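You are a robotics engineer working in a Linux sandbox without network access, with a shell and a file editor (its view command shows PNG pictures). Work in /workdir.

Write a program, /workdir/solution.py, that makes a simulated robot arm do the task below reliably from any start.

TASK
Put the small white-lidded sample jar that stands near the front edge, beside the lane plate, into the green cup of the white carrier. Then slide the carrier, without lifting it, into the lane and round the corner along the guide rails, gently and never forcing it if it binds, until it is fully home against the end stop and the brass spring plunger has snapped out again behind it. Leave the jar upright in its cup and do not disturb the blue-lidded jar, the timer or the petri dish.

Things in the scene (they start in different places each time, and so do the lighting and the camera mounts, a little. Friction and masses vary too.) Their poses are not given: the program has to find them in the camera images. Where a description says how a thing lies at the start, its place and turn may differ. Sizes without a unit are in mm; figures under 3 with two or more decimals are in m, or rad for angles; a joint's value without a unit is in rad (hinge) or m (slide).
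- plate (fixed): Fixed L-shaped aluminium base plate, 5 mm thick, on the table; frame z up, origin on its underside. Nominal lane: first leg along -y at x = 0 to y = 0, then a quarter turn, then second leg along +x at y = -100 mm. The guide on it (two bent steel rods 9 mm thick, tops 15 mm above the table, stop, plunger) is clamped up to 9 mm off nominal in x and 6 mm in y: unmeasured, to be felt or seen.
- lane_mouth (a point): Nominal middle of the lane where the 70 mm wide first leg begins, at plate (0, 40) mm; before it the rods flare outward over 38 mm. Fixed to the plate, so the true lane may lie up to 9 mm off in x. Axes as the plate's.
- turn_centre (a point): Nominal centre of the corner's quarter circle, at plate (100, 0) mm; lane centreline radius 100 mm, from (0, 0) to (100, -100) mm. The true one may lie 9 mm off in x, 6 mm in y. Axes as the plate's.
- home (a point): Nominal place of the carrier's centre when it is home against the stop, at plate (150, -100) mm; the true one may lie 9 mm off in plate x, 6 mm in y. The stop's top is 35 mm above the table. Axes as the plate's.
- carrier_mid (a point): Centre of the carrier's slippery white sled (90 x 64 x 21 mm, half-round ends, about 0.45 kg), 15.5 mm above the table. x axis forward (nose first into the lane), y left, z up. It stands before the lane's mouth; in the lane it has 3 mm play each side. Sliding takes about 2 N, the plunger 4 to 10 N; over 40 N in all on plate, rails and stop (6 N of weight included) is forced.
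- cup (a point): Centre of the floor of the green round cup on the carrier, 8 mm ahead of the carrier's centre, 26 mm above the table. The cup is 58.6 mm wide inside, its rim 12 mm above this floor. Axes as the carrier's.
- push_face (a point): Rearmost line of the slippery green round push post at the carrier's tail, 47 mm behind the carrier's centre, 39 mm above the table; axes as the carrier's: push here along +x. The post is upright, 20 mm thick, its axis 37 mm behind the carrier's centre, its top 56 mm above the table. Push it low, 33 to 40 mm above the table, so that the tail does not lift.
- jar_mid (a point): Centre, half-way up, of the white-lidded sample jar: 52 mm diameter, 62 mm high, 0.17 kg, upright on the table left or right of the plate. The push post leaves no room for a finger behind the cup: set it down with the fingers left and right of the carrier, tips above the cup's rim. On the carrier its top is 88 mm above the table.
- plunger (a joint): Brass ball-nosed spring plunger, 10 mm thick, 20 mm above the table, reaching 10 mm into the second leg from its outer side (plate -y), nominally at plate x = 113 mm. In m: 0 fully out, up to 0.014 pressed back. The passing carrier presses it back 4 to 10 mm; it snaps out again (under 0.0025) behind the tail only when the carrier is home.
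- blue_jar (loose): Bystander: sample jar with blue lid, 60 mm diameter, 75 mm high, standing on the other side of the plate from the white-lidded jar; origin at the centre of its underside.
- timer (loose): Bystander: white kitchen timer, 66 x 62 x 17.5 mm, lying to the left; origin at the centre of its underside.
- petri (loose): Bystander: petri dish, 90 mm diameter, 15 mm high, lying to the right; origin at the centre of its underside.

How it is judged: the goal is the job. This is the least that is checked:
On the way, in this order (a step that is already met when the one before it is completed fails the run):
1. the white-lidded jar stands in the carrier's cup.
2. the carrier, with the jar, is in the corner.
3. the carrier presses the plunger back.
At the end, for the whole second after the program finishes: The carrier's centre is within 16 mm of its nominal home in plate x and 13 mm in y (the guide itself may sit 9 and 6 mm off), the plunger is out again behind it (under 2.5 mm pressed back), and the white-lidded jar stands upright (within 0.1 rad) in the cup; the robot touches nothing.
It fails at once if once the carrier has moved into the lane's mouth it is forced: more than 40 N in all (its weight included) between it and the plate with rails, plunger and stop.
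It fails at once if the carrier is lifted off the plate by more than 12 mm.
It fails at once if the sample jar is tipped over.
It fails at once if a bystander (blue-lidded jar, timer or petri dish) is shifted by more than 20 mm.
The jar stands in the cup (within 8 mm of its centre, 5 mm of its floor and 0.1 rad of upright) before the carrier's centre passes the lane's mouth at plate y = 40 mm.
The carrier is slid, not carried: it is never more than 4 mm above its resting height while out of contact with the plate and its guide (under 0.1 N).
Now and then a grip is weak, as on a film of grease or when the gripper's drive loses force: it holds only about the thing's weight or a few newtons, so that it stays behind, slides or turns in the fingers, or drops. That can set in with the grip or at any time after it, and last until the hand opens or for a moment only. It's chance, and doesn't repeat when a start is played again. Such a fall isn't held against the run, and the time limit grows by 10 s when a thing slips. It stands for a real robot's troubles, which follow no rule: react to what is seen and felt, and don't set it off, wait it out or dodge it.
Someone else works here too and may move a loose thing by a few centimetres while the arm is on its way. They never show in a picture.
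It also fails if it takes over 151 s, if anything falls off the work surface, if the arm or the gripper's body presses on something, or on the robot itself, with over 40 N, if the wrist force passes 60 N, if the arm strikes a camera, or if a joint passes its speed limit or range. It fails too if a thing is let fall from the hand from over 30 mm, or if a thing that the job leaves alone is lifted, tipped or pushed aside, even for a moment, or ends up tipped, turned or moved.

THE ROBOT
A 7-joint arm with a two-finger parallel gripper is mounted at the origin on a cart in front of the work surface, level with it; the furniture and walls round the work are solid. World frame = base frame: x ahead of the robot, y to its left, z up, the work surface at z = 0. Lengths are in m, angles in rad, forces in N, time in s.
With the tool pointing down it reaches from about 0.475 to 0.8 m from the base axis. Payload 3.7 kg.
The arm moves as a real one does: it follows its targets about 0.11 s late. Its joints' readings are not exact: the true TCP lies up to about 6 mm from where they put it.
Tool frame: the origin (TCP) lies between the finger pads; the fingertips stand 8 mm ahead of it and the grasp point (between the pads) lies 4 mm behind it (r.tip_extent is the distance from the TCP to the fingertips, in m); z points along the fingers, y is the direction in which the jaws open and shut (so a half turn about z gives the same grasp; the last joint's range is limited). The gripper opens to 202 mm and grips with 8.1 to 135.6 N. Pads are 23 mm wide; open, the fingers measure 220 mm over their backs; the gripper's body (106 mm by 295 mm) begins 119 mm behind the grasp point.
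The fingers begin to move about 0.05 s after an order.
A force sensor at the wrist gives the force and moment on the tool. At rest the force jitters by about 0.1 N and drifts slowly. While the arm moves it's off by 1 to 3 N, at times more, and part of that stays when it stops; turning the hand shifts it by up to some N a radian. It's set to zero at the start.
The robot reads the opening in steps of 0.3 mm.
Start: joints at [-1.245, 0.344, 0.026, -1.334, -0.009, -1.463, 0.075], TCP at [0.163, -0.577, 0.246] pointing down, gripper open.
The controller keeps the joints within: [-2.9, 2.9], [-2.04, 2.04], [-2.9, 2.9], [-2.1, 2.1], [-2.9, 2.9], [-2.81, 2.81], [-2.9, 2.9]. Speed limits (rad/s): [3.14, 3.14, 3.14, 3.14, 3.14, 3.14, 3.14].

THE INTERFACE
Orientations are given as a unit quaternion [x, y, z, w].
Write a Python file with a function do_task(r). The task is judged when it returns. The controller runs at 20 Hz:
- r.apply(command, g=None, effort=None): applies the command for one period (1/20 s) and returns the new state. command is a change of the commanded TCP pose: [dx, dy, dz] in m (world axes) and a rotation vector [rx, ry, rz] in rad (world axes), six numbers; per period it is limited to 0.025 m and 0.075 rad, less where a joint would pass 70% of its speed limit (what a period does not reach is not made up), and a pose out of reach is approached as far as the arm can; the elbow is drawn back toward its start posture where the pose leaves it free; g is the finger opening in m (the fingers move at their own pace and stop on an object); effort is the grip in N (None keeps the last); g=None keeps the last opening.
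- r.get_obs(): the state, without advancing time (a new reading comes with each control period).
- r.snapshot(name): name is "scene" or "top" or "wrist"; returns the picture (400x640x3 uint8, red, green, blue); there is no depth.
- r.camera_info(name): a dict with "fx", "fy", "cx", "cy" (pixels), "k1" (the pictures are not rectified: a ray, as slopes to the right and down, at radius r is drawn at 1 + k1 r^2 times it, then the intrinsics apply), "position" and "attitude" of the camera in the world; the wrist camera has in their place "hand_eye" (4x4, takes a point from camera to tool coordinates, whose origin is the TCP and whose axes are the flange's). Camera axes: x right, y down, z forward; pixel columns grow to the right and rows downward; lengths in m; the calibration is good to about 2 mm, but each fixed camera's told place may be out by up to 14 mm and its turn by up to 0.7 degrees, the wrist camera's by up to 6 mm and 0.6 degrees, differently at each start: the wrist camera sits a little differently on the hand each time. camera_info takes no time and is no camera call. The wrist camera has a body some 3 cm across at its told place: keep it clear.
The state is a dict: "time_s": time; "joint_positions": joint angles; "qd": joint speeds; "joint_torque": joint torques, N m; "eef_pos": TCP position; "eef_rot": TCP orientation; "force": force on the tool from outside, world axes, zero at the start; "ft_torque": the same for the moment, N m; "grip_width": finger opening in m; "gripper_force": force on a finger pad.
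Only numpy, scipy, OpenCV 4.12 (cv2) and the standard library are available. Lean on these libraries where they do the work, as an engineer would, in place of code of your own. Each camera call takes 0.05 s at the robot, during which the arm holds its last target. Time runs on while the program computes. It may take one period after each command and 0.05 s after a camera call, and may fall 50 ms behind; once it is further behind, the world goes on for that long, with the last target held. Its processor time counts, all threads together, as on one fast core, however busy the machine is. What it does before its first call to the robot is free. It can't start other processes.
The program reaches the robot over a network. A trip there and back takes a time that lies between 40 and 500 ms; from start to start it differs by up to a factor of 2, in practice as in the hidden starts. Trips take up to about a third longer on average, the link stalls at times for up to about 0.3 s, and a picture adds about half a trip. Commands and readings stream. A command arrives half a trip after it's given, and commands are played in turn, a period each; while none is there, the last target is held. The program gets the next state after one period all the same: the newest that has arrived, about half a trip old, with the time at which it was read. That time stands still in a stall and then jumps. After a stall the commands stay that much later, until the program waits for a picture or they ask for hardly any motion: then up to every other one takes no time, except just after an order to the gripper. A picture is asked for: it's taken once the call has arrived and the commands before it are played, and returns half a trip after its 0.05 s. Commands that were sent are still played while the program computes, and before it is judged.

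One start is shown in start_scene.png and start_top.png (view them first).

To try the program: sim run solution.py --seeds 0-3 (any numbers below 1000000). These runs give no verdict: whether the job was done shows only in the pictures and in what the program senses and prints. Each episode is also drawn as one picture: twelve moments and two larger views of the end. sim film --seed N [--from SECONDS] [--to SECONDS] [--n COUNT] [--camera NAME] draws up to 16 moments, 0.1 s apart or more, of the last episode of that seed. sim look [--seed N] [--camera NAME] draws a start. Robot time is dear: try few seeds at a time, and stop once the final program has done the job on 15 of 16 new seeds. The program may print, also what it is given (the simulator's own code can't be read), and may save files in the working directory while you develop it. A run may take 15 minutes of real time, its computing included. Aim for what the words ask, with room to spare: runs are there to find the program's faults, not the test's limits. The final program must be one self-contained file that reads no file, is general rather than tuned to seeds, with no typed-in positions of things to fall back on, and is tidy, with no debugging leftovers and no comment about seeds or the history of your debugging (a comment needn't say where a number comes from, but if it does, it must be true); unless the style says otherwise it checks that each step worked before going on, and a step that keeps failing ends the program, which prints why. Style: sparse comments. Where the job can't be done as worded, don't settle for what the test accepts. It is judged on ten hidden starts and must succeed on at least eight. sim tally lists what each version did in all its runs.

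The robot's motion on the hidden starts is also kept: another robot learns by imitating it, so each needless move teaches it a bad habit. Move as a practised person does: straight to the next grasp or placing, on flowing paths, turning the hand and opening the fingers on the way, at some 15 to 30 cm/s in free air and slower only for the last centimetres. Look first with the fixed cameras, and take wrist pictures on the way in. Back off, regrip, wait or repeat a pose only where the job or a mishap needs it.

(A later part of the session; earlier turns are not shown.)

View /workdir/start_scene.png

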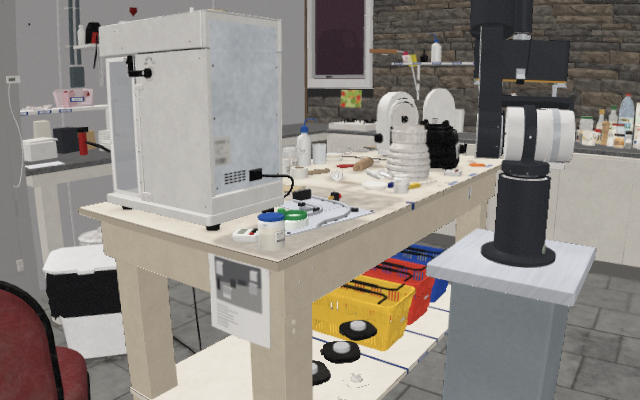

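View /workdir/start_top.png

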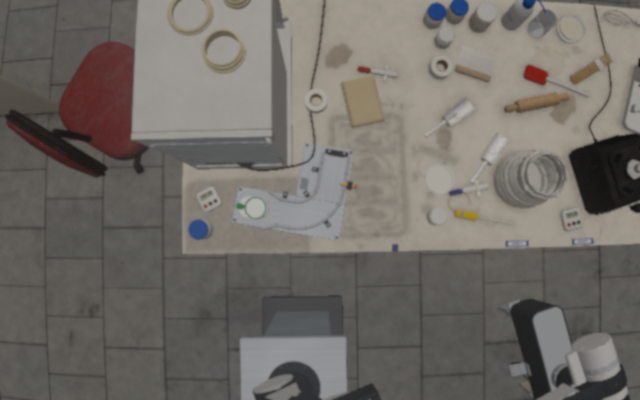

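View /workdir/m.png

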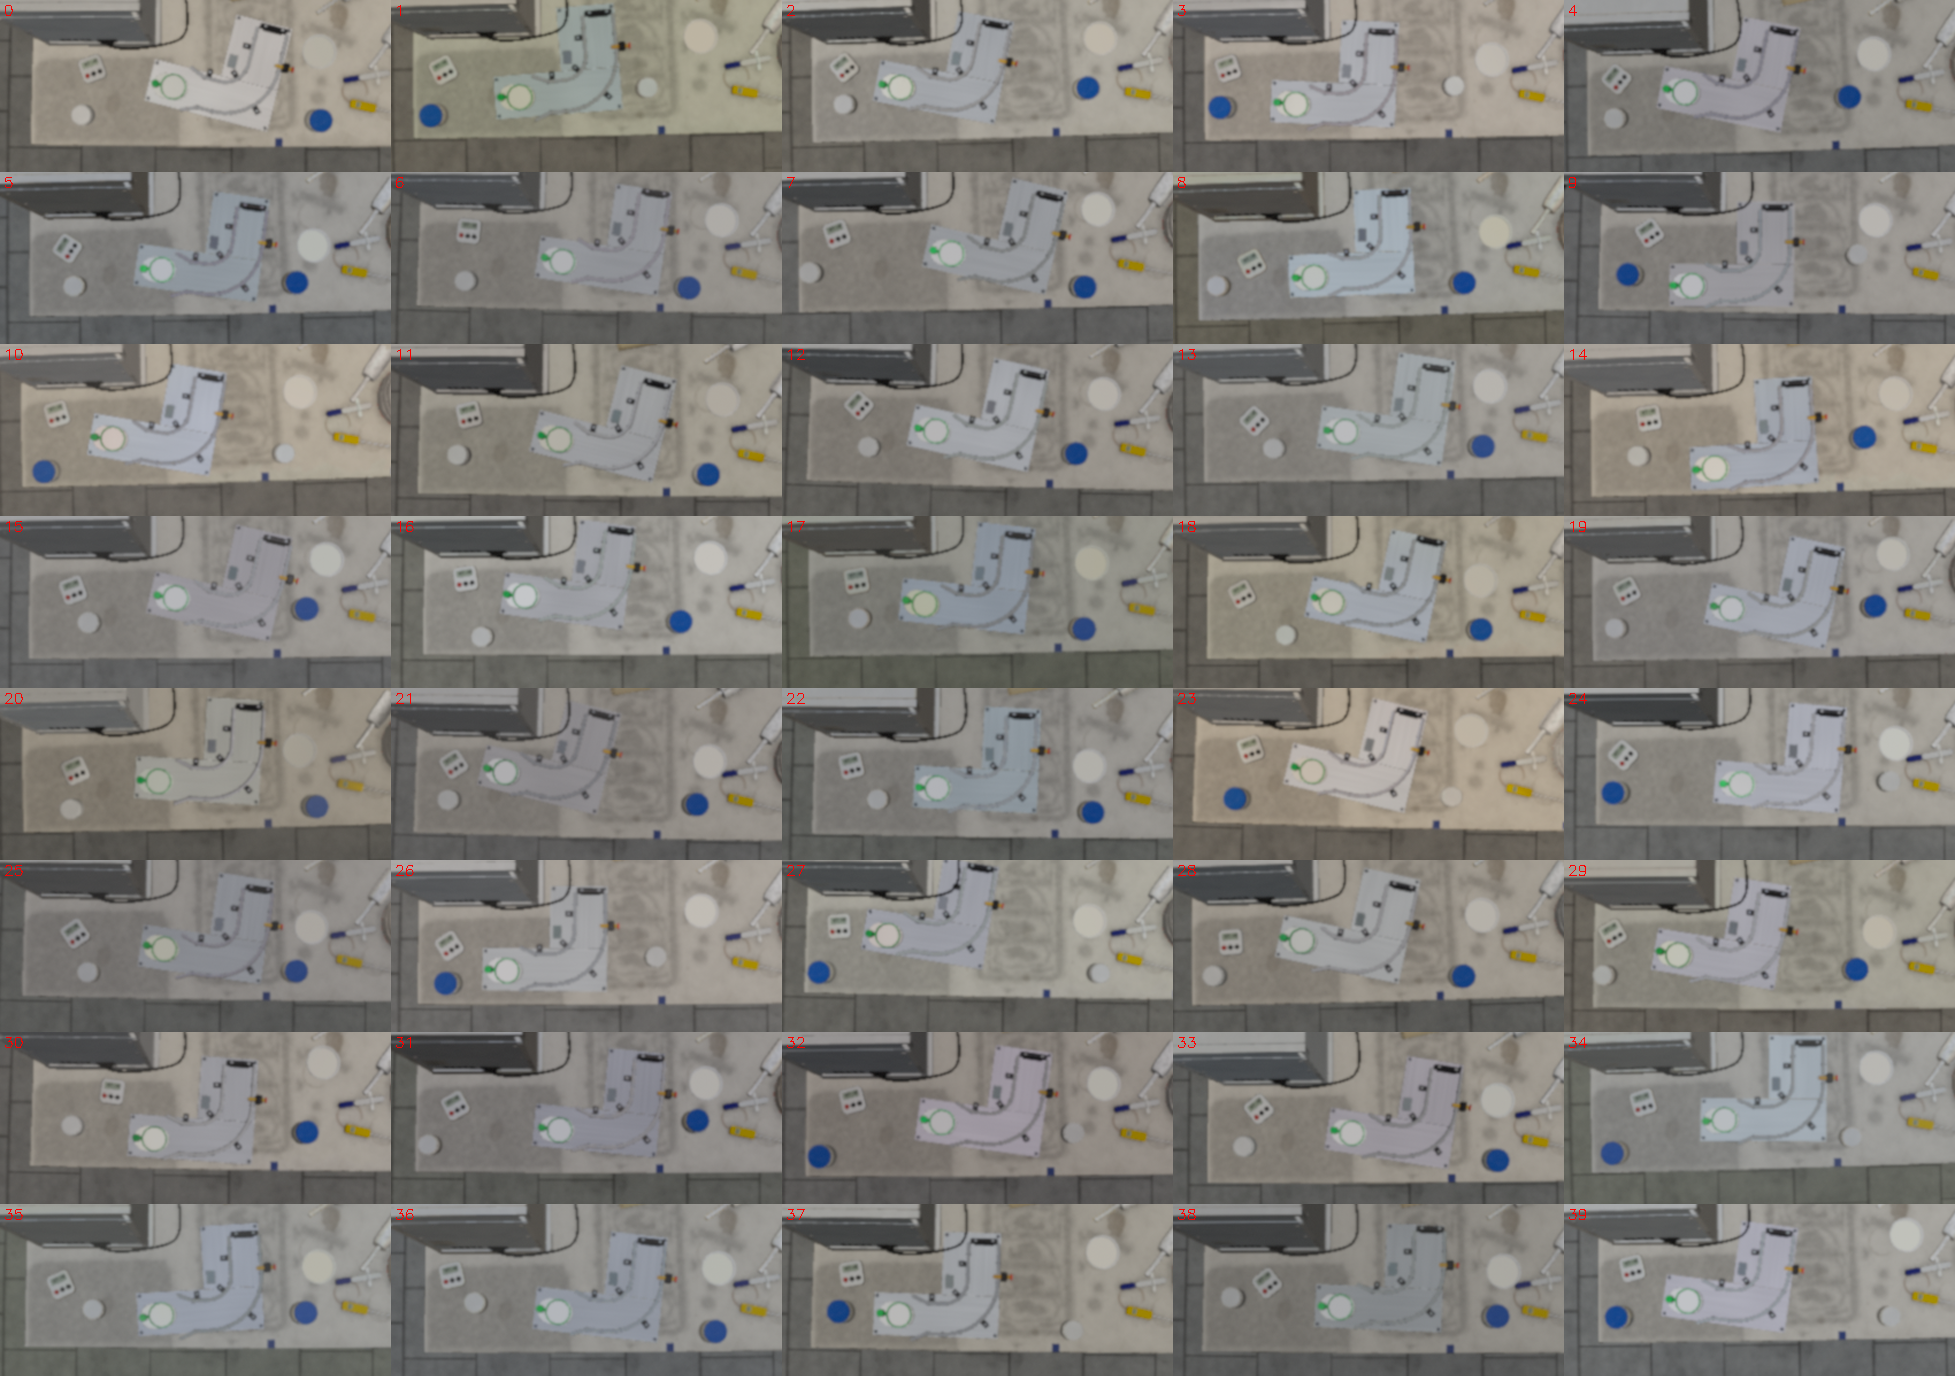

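```bash
cd /workdir; cat > t2.py <<'E'
from u import *
from scipy.optimize import least_squares
D,L=pickle.load(open('d/p1.pkl','rb'))
def fk(q,l):
    R=Ro.from_euler('ZYZ',q[:3]); p=np.array([0,0,l[0]])+R.apply([0,0,l[1]])
    R=R*Ro.from_euler('YZ',[-q[3],q[4]]); p=p+R.apply([0,l[4],l[2]])
    R=R*Ro.from_euler('YZ',[-q[5],q[6]]); return p+R.apply([0,0,l[3]])
O=[o for _,o in L[::5]]
s=least_squares(lambda l:np.concatenate([fk(o['joint_positions'],l)-o['eef_pos'] for o in O]),[.3,.4,.4,.4,0]); print(s.x,abs(s.fun).max())
l=s.x; d2=l[1]**2+l[2]**2+2*l[1]*l[2]*np.cos(2.1)+l[4]**2
for z in (.025,.045,.07,.12,.15): print(z,np.sqrt(d2-(z+l[3]-l[0])**2))
# bundle: screws
W=[d for d in D if d[0]=='wrist']
P0=np.array([[.617,.112],[.526,.133],[.46,-.166],[.738,-.093]])
obs=[]
for k,w in enumerate(W):
    c=Cam(w[2],w[3]); g=w[1].mean(2)
    for j,p in enumerate(P0):
        u,v=c.proj(np.r_[p,.006]).round().astype(int)
        if 12<u<628 and 7<v<235:
            v0=max(v-9,0)
            m=(g[v0:v+9,u-9:u+9]<150).astype(np.uint8); n,lab,st,ce=cv2.connectedComponentsWithStats(cv2.morphologyEx(m,cv2.MORPH_OPEN,np.ones((2,2))),connectivity=4)
            if n<2: continue
            i=1+st[1:,4].argmax()
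            if 15<st[i,4]<110: obs.append((k,j,ce[i]+[u-9,v0]-1))
def cam(w,x):
    i=dict(w[2]); H=i['hand_eye'].copy(); H[:3,3]+=x[:3]; H[:3,:3]=Ro.from_rotvec(x[3:6]).as_matrix()@H[:3,:3]; i['hand_eye']=H; return Cam(i,w[3])
def f(x): return np.concatenate([cam(W[k],x).proj(np.r_[x[7+2*j:9+2*j],x[6]])-p for k,j,p in obs]+[x[:3]/.01,x[3:6]/.02])
s=least_squares(f,np.r_[np.zeros(6),.006,P0.ravel()],loss='soft_l1'); print(len(obs),s.x.round(4),s.fun.round(1))
for x in (s.x*0,s.x):
  c=cam((0,0,W[0][2],dict(eef_rot=[0,0,0,1],eef_pos=np.zeros(3))),x)
  print(c.back(np.array([[400,778],[598,778],[1190-900,778],[1615-900,778]])/9+[240,195]-.5,.008).round(4), c.back(np.array([[0,247.5],[320,246.5],[639,245]]),-.125).round(4))
E
python3 t2.py
```

```text
[ 0.07294897  0.44466533  0.45098062  0.19127817 -0.0419627 ] 0.011575083085231808
0.025 0.42408643612012886
0.045 0.41679267907014766
0.07 0.40610919388536354
0.12 0.3789350306077775
0.15 0.35831830187671926
15 [-0.0018  0.      0.     -0.0018  0.0017  0.0104  0.0023  0.6198  0.1129
  0.5286  0.1342  0.4584 -0.1656  0.7398 -0.094 ] [ 0.3 -0.1  0.4 -0.2  0.1 -0.  -0.2  0.1  0.2  0.1 -0.2  0.  -0.3  0.2
 -0.1 -0.2 -0.1  0.1 -0.1  0.2 -0.1 -0.2  0.1 -0.1  0.2  0.1  0.1 -0.1
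 -0.1  0.1 -0.2  0.   0.  -0.1  0.1  0.5]
[[-0.0469 -0.0091  0.008 ]
 [-0.0468  0.0087  0.008 ]
 [-0.0469 -0.019   0.008 ]
 [-0.0468  0.0192  0.008 ]] [[ 0.0295 -0.1024 -0.125 ]
 [ 0.0308  0.0208 -0.125 ]
 [ 0.0305  0.143  -0.125 ]]
[[-0.0477 -0.0099  0.008 ]
 [-0.0479  0.0079  0.008 ]
 [-0.0477 -0.0198  0.008 ]
 [-0.048   0.0185  0.008 ]] [[ 0.0294 -0.1023 -0.125 ]
 [ 0.0292  0.0206 -0.125 ]
 [ 0.0277  0.1429 -0.125 ]]
```

```bash
cd /workdir; sed -i 's/,778\]/,128]/g; s/R.apply(\[0,0,l\[1\]\])/R.apply([l[6],l[5],l[1]])/; s/\[0,l\[4\],l\[2\]\]/[l[7],l[4],l[2]]/; s/\[.3,.4,.4,.4,0\]/[.3,.4,.4,.4,0,0,0,0]/' t2.py; cat >> t2.py <<'E'
o=[]
for i in (1,3,4,6): o.append(ortho(W[i][1],cam(W[i],s.x),s.x[6]+.0045,.42,.78,-.26,.16,.0005,0))
cv2.imwrite('m.png',np.vstack([np.hstack(o[:2]),np.hstack(o[2:])]))
w=cv2.imread('pics/look_7.png'); print(w[258:275,320],w[208:222,433]); print(W[6][1][240:252,320],W[6][1][205:215,366])
E
python3 t2.py;  for s in 1 9 20 21 23 27 8 17 32; do f=$(sim look --seed $s --camera wrist | awk '{print $2}'); mv $f tops/w$s.png; done; python3 -c "
from u import *
w=[cv2.imread(f'tops/w{s}.png')[:300] for s in (1,9,20,21,23,27,8,17,32)]
cv2.imwrite('m2.png',np.vstack([np.hstack(w[i:i+3]) for i in (0,3,6)]))"
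```

View /workdir/m.png

View /workdir/m2.png

```text
[-0.30044771  0.36865984  0.43897682 -0.28941812 -0.03028405 -0.01267422
  0.0425945   0.02892523] 0.008794208903623923
0.025 0.40599024200493444
0.045 0.40371635225244806
0.07 0.3994501391500816
0.12 0.38595006781838137
0.15 0.37442713517880805
15 [-0.0018  0.      0.     -0.0018  0.0017  0.0104  0.0023  0.6198  0.1129
  0.5286  0.1342  0.4584 -0.1656  0.7398 -0.094 ] [ 0.3 -0.1  0.4 -0.2  0.1 -0.  -0.2  0.1  0.2  0.1 -0.2  0.  -0.3  0.2
 -0.1 -0.2 -0.1  0.1 -0.1  0.2 -0.1 -0.2  0.1 -0.1  0.2  0.1  0.1 -0.1
 -0.1  0.1 -0.2  0.   0.  -0.1  0.1  0.5]
[[ 0.0133 -0.0076  0.008 ]
 [ 0.0133  0.0093  0.008 ]
 [ 0.0133 -0.0171  0.008 ]
 [ 0.0133  0.0194  0.008 ]] [[ 0.0295 -0.1024 -0.125 ]
 [ 0.0308  0.0208 -0.125 ]
 [ 0.0305  0.143  -0.125 ]]
[[ 0.0123 -0.0078  0.008 ]
 [ 0.0121  0.0092  0.008 ]
 [ 0.0124 -0.0172  0.008 ]
 [ 0.012   0.0192  0.008 ]] [[ 0.0294 -0.1023 -0.125 ]
 [ 0.0292  0.0206 -0.125 ]
 [ 0.0277  0.1429 -0.125 ]]
[[116 118 115]
 [ 65  64  61]
 [ 55  54  51]
 [ 56  53  50]
 [ 59  59  54]
 [ 75  73  69]
 [ 93  89  85]
 [107 103  99]
 [115 109 105]
 [107 101  98]
 [ 61  57  54]
 [ 38  35  30]
 [ 35  33  29]
 [ 35  33  30]
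 [ 34  32  29]
 [ 33  28  26]
 [ 35  31  28]] [[128 132 130]
 [130 134 133]
 [133 137 135]
 [134 138 137]
 [133 136 136]
 [130 134 133]
 [128 131 130]
 [126 129 128]
 [108 107 104]
 [110 108 104]
 [110 109 105]
 [106 109 108]
 [ 97 108 109]
 [ 95 106 109]]
[[190 189 184]
 [191 191 184]
 [191 191 185]
 [191 190 184]
 [190 190 184]
 [190 190 185]
 [181 180 175]
 [114 115 112]
 [ 55  57  56]
 [ 42  44  45]
 [ 42  43  45]
 [ 42  42  44]] [[191 192 211]
 [185 187 203]
 [177 176 184]
 [192 192 202]
 [120 121 124]
 [103 105 106]
 [103 104 105]
 [104 105 106]
 [103 104 106]
 [103 104 104]]
```

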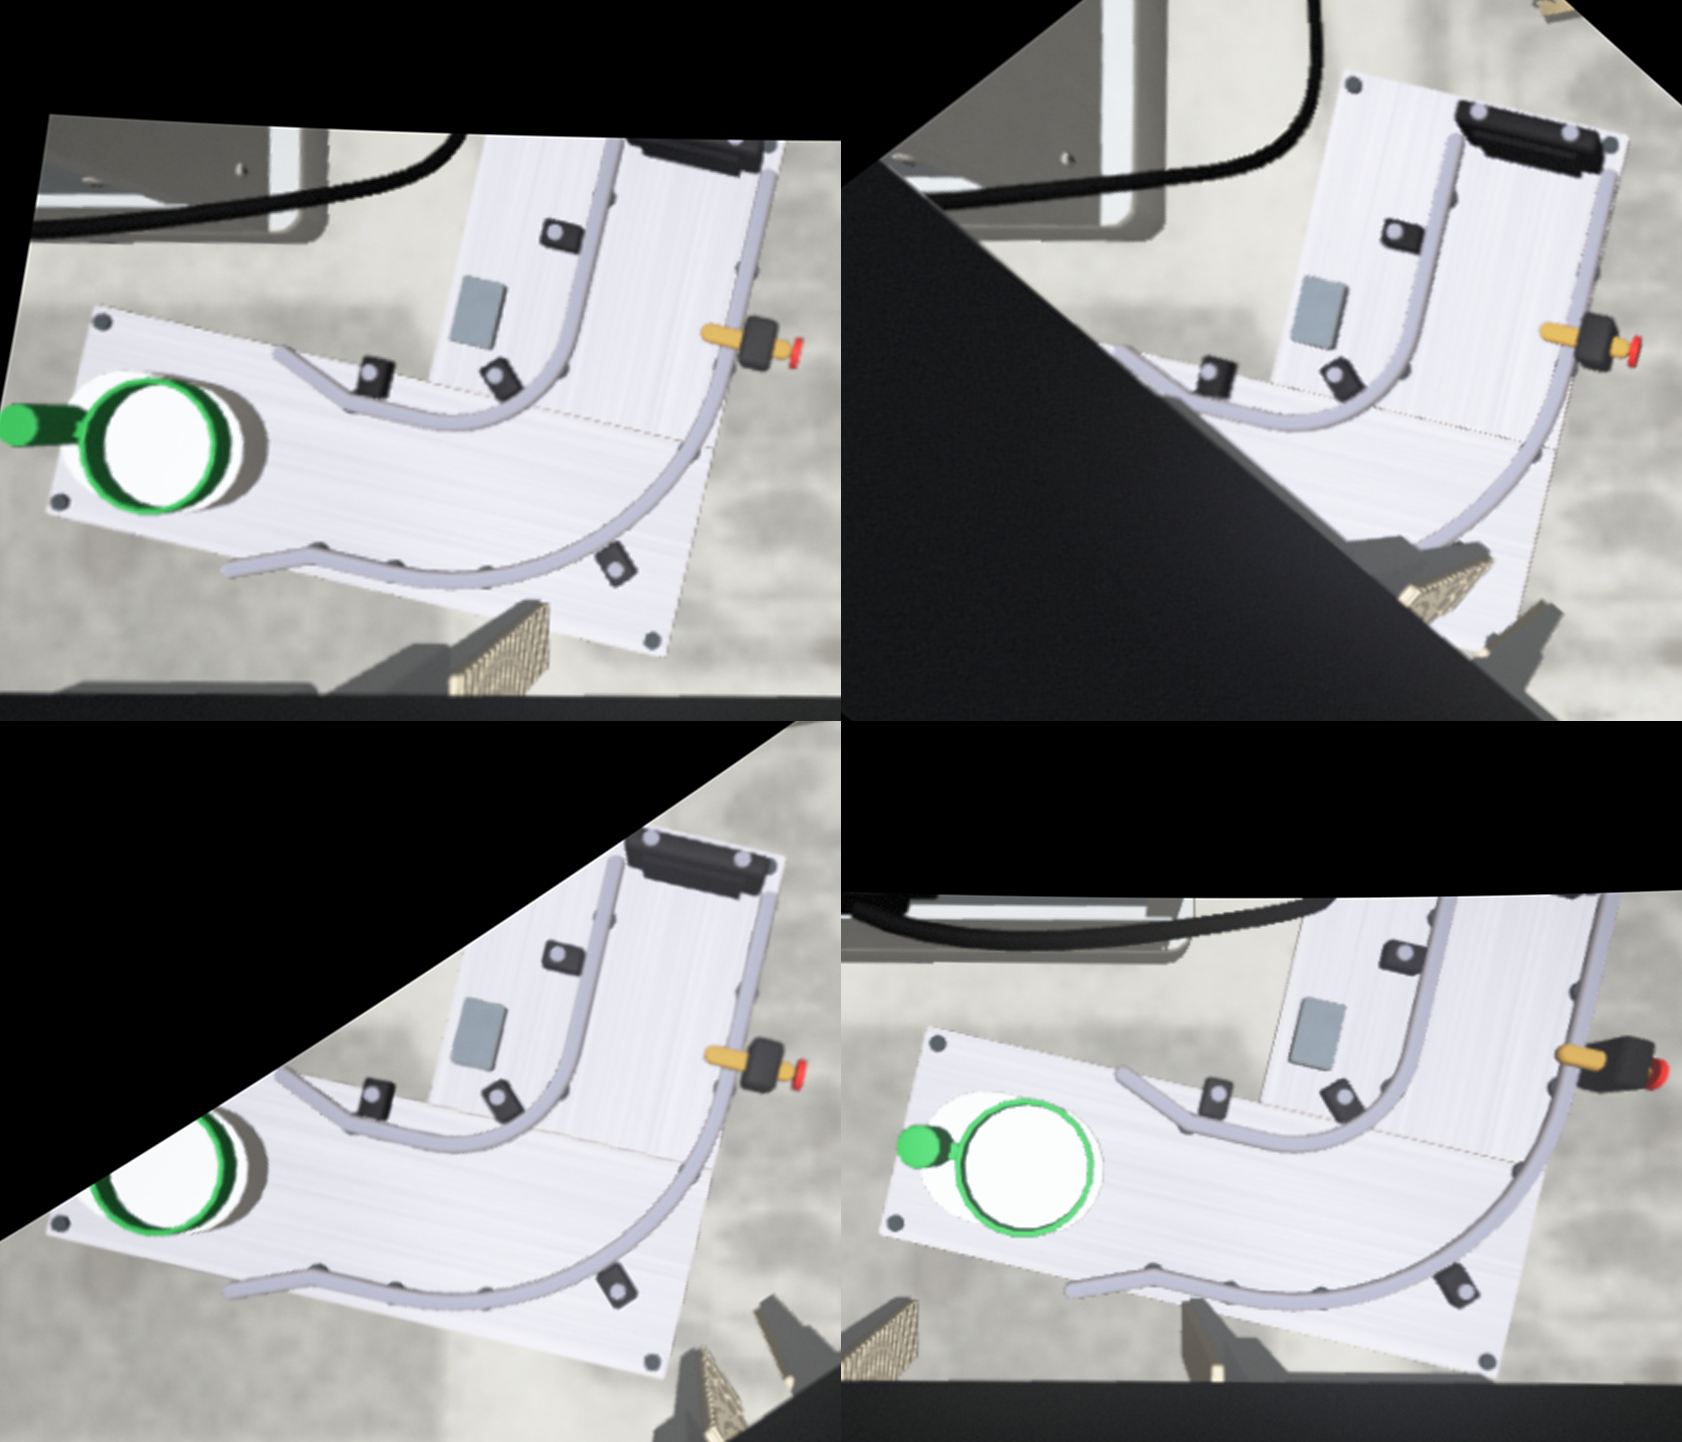

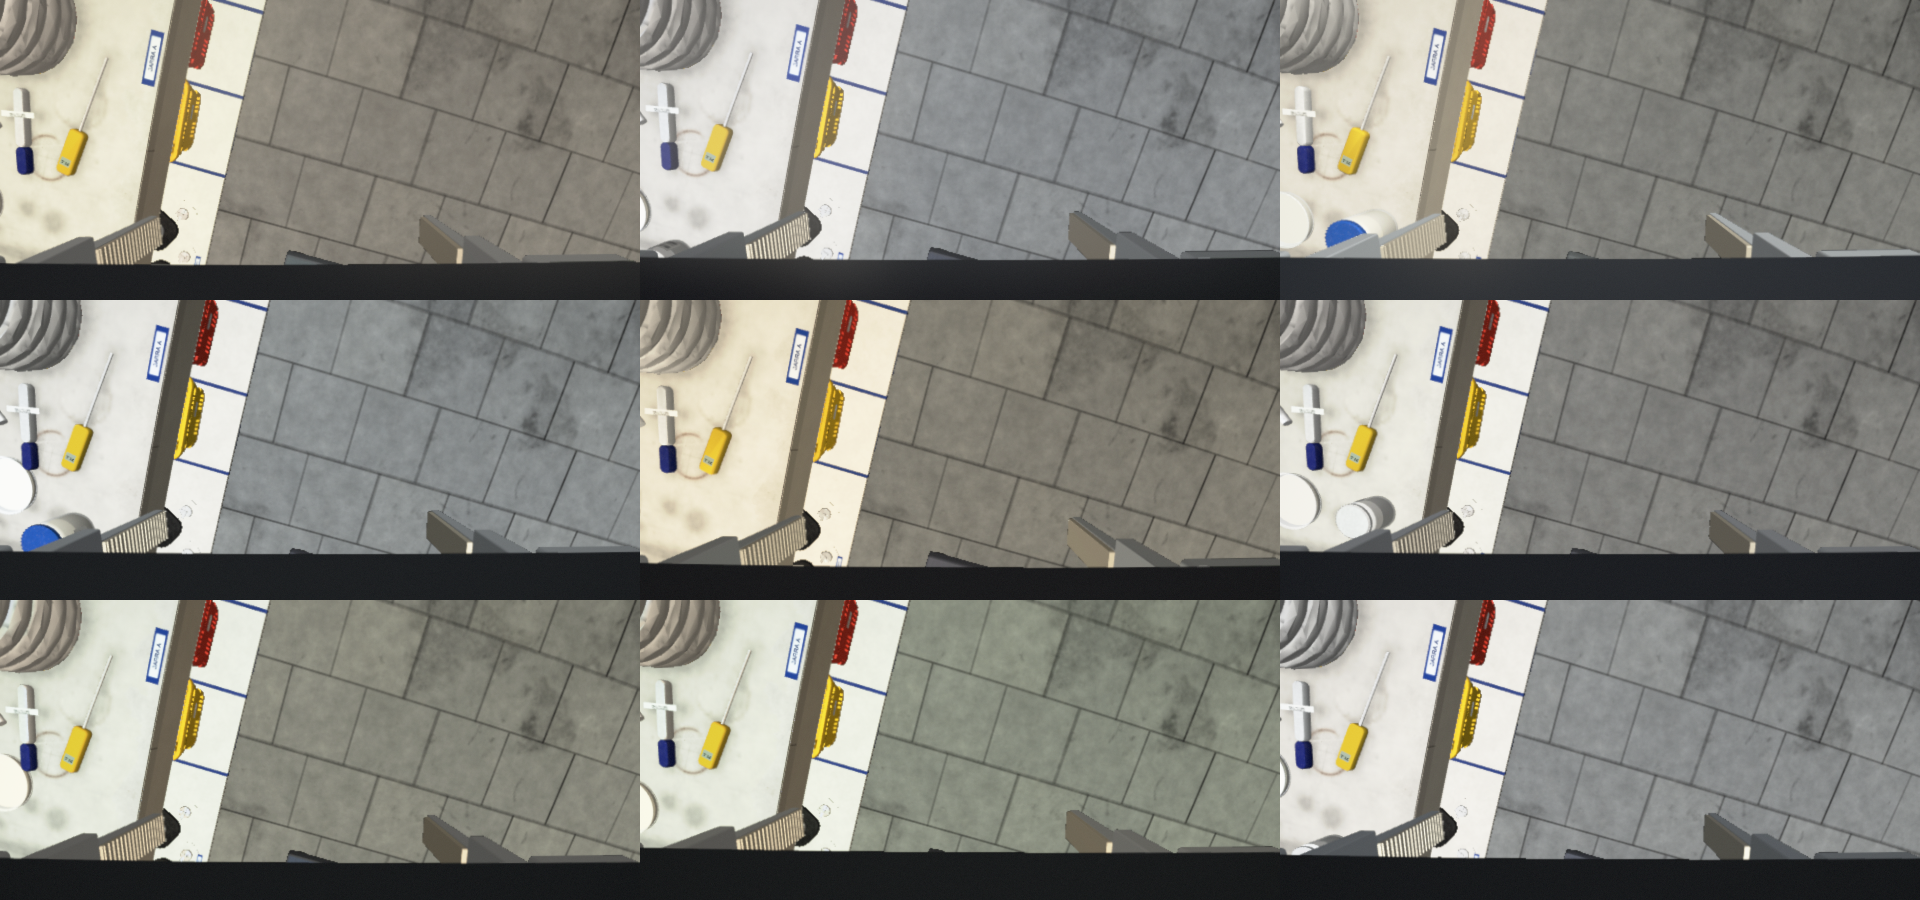

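```bash
cd /workdir; cat >> t2.py <<'E'
z=lambda im,x,y,w,h,f:cv2.resize(im[y:y+h,x:x+w,::-1],None,fx=f,fy=f,interpolation=cv2.INTER_CUBIC)
cv2.imwrite('m2.png',np.vstack([np.hstack([z(W[7][1],150,200,90,50,10),z(W[7][1],345,200,90,50,10)]),np.hstack([z(W[0][1],85,200,90,50,10),z(W[0][1],415,200,90,50,10)])]))
o=[]
for i in (4,6):
  c=cam(W[i],s.x); a=np.arctan2(.6198-.5286,.1342-.1129)-np.pi/2; R=Ro.from_euler('z',a)
  org=np.array([.78-(1202-721)*.0005,.16-335.5*.0005,s.x[6]+.0045])-R.apply([0,.04,0])
  X,Y=np.meshgrid(np.arange(.22,-.07,-1/3e3),np.arange(.15,-.16,-1/3e3),indexing='ij')
  m=c.proj(np.stack([X,Y,X*0],-1)@R.as_matrix().T+org).astype(np.float32); im=cv2.remap(W[i][1],m[...,0],m[...,1],cv2.INTER_CUBIC)[...,::-1].copy()
  def dot(x,y): cv2.circle(im,(int((.15-y)*3e3),int((.22-x)*3e3)),1,(0,0,255),-1)
  for d in (-.0395,.0395):
    for t in np.linspace(0,1,12): dot(d,.04*t); dot(.1-(.1-d)*np.cos(t*np.pi/2),-(.1-d)*np.sin(t*np.pi/2)); dot(.1+.095*t,-.1+d); dot(.195,-.1+d*t); dot(d+np.sign(d)*.016*t,.04+.038*t)
  dot(.113,-.125); o.append(im)
cv2.imwrite('m.png',np.hstack(o))
E
python3 t2.py >/dev/null
```

View /workdir/m.png

View /workdir/m2.png

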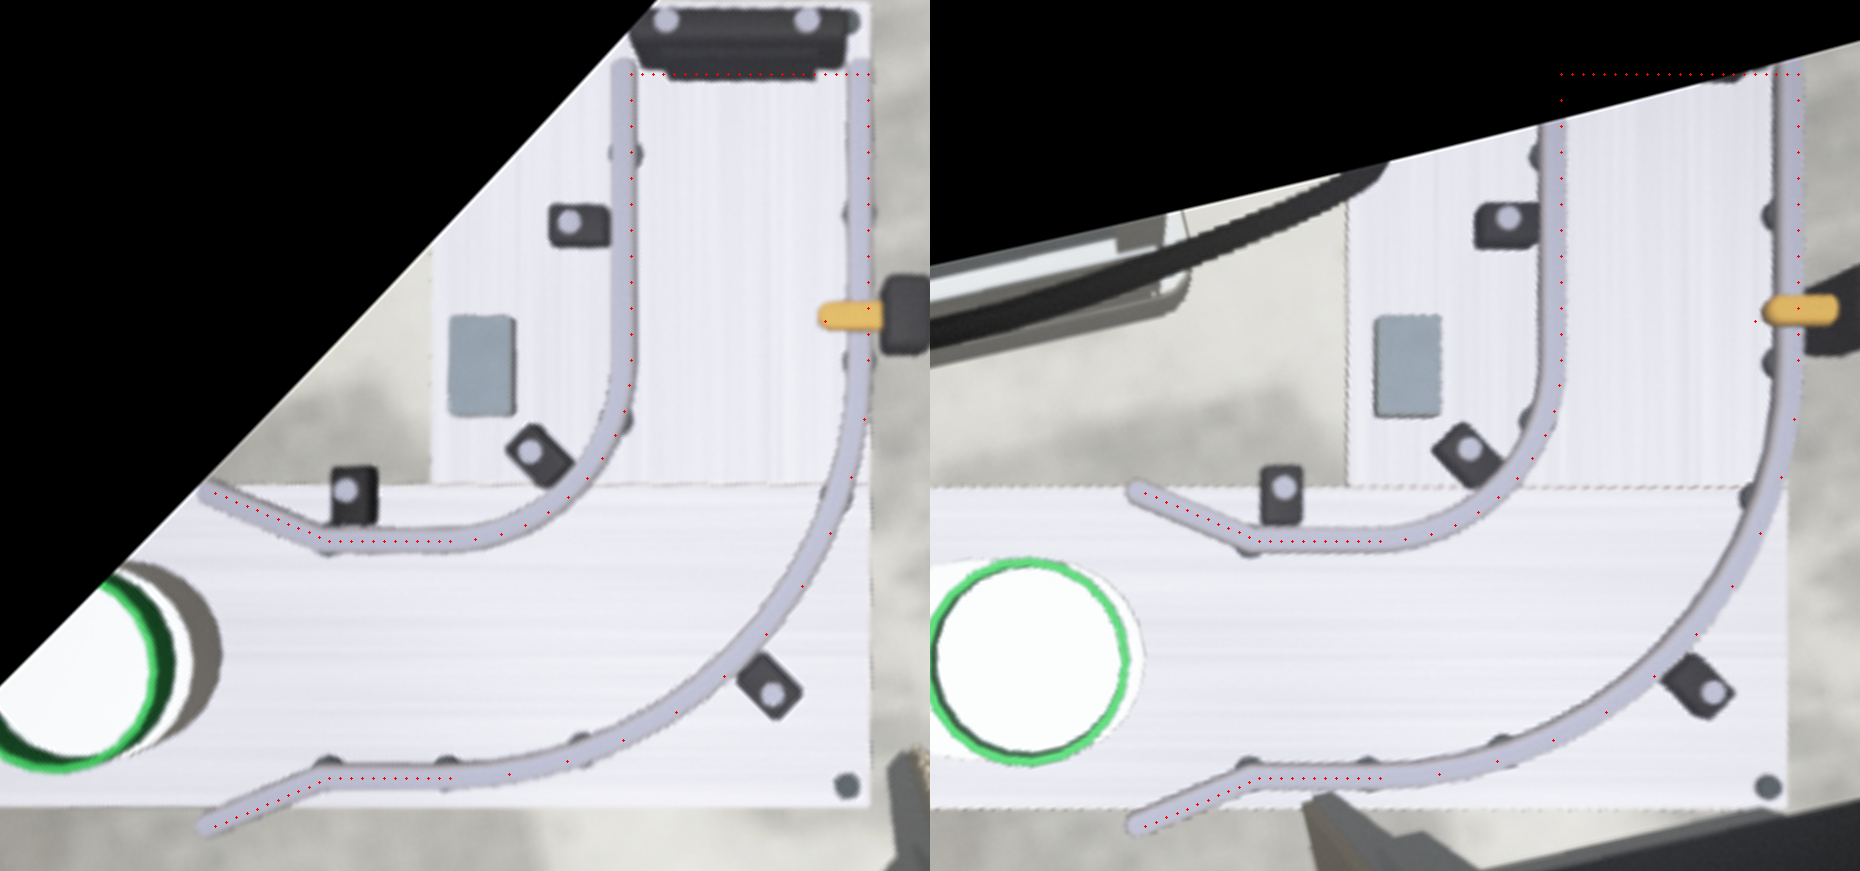

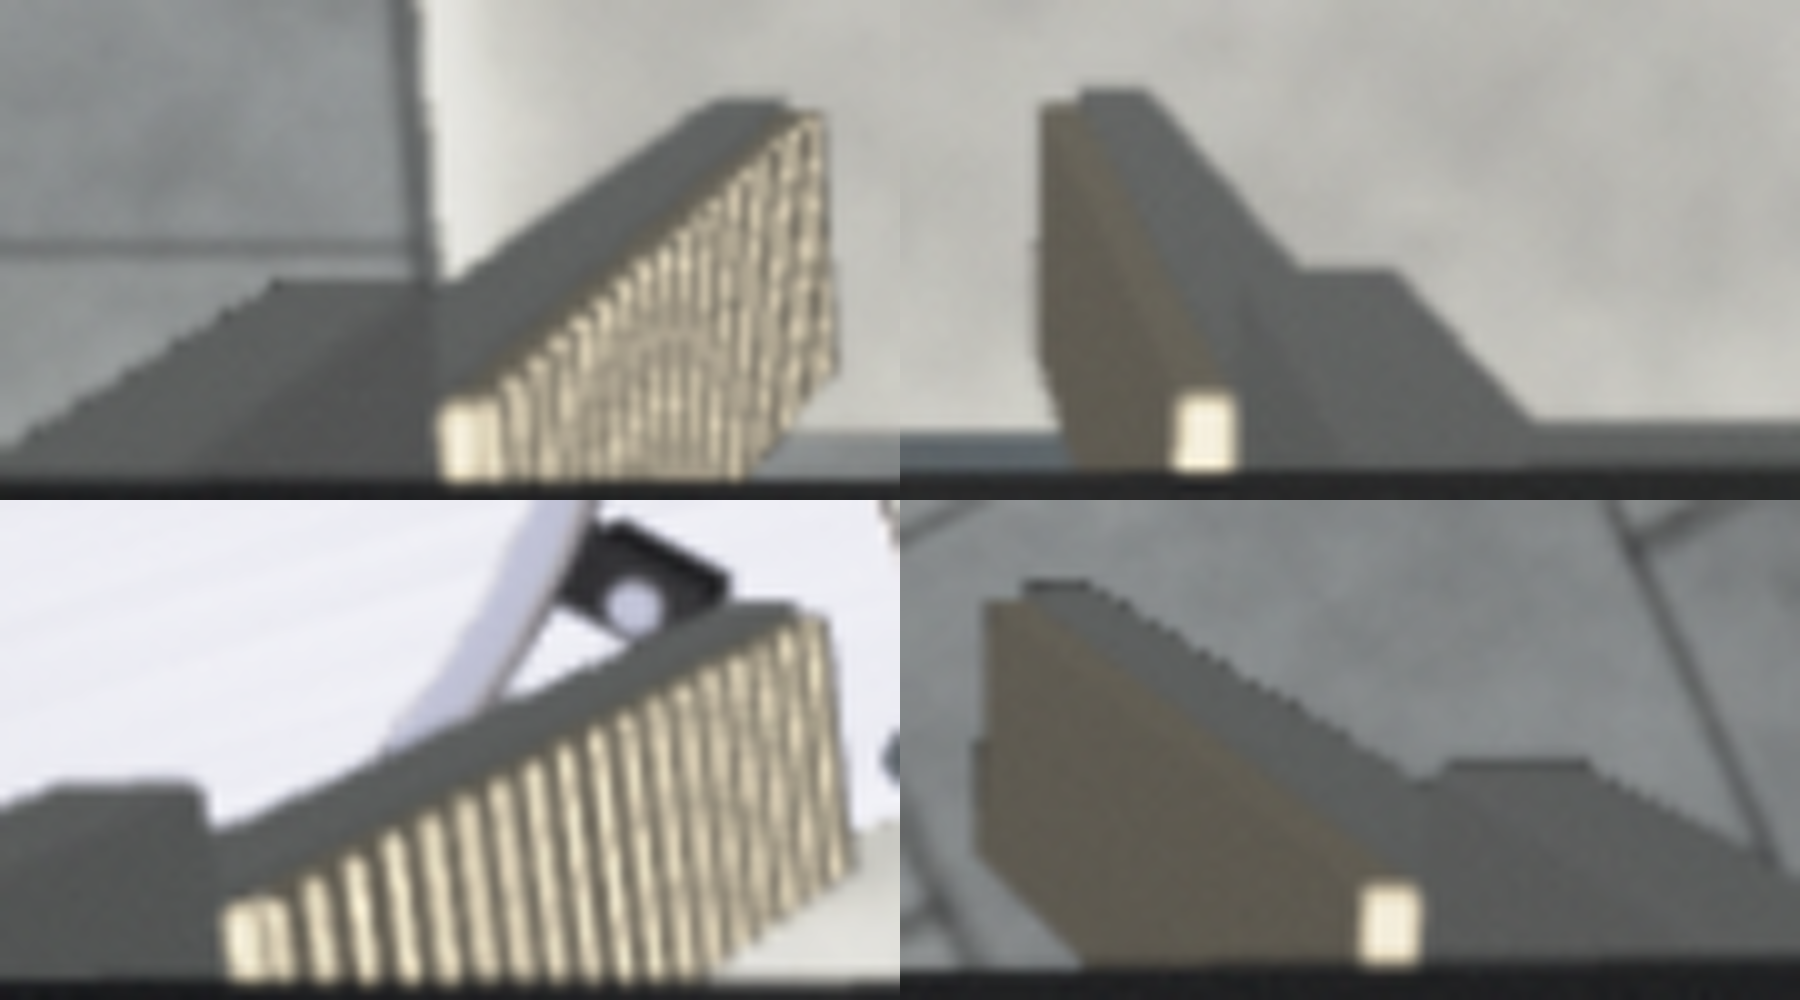

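```bash
cd /workdir; cat > t3.py <<'E'
from u import *
from scipy.optimize import least_squares
D,L=pickle.load(open('d/p1.pkl','rb')); W=[d for d in D if d[0]=='wrist']
obs=[(.0999,-1,150,dict(A=(822,110),B=(838,372),C=(785,99),D=(718,99),E=(275,282),F=(440,402))),
(.0999,1,345,dict(A=(140,103),B=(138,365),C=(182,89),D=(247,89),E=(495,270),F=(337,393))),
(.2023,-1,85,dict(A=(825,115),B=(857,365),C=(793,102),E=(55,283),F=(222,405))),
(.2023,1,415,dict(A=(85,100),B=(73,352),C=(122,83),D=(188,83),E=(688,262),F=(522,385)))]
def cam(x):
    i=dict(W[0][2]); H=i['hand_eye'].copy(); H[:3,3]+=x[:3]; H[:3,:3]=Ro.from_rotvec(x[3:6]).as_matrix()@H[:3,:3]; i['hand_eye']=H; return Cam(i,dict(eef_rot=[0,0,0,1],eef_pos=np.zeros(3)))
def f(x):
    c=cam(x); P=dict(zip('ABCDEF',x[6:].reshape(6,3))); r=[]
    for w,s,u,d in obs:
        for k,p in d.items(): r+=list(c.proj((P[k]+[0,w/2,0])*[1,s,1])-(np.array(p)/10+[u,200]-.5))
    return np.r_[r,1e4*np.array([P['A'][0]+P['B'][0],P['A'][0]-P['F'][0],P['A'][2]-.008,P['B'][2]-.008,P['C'][2]-.008,P['D'][2]-.008]),(x[3:6]-[-.0018,.0017,.0104])/.004]
s=least_squares(f,np.zeros(24)); print(s.x[:6].round(4),(s.x[6:].reshape(6,3)*1e3).round(1),s.fun.round(1))
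c=cam(s.x)
for u,p,w in ((345,(398,268),.0999),(150,(455,282),.0999),(415,(520,280),.2023),(85,(225,330),.2023)):
    d=c.ray(np.array(p)/10+[u,200]-.5); q=c.p+d*(s.x[15]-c.p[0])/d[0]; print(q[0],abs(q[1])-w/2,q[2])
d=c.ray(np.array((632,420))/10+[345,200]-.5); q=c.p+d*(s.x[18]-c.p[0])/d[0]; print(q-[0,.05,0])
print(c.back(np.array([[0,247.5],[320,246.5],[639,245]]),-.125))
E
python3 t3.py
```

```text
[-0.0012 -0.0008 -0.0044 -0.0026  0.0023  0.0066] [[ 10.6  -0.    8. ]
 [-10.6  -0.    8. ]
 [ 11.6   2.9   8. ]
 [ 11.6   8.1   8. ]
 [ 18.2  11.8 -64.7]
 [ 10.6   3.3 -63.9]] [-0.1  0.1 -0.  -0.4 -0.1 -0.1  0.  -0.  -0.2  0.1 -0.2  0.3  0.  -0.1
 -0.2 -0.5 -0.5 -0.  -0.3 -0.  -0.  -0.1  0.1  0.   0.5 -0.  -0.   0.6
  0.   0.  -0.   0.2  0.2  0.1  0.4 -0.3  0.1  0.3  0.4  0.1  0.4  0.1
 -0.3 -0.2 -0.1 -0.1  0.  -0.  -0.   0.   0.   0.  -0.2  0.1 -1. ]
0.011607186794993063 0.010805830353096457 -0.04200164740725276
0.011607186794993063 0.010196419562549297 -0.042383878219602295
0.011607186794993056 0.010710091073196551 -0.0464001123030994
0.011607186794993063 0.010593413227762097 -0.05219685726358117
[ 0.01820132  0.01283665 -0.09097738]
[[ 0.02793385 -0.10740957 -0.125     ]
 [ 0.02825543  0.02008178 -0.125     ]
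 [ 0.02707326  0.14715807 -0.125     ]]
```

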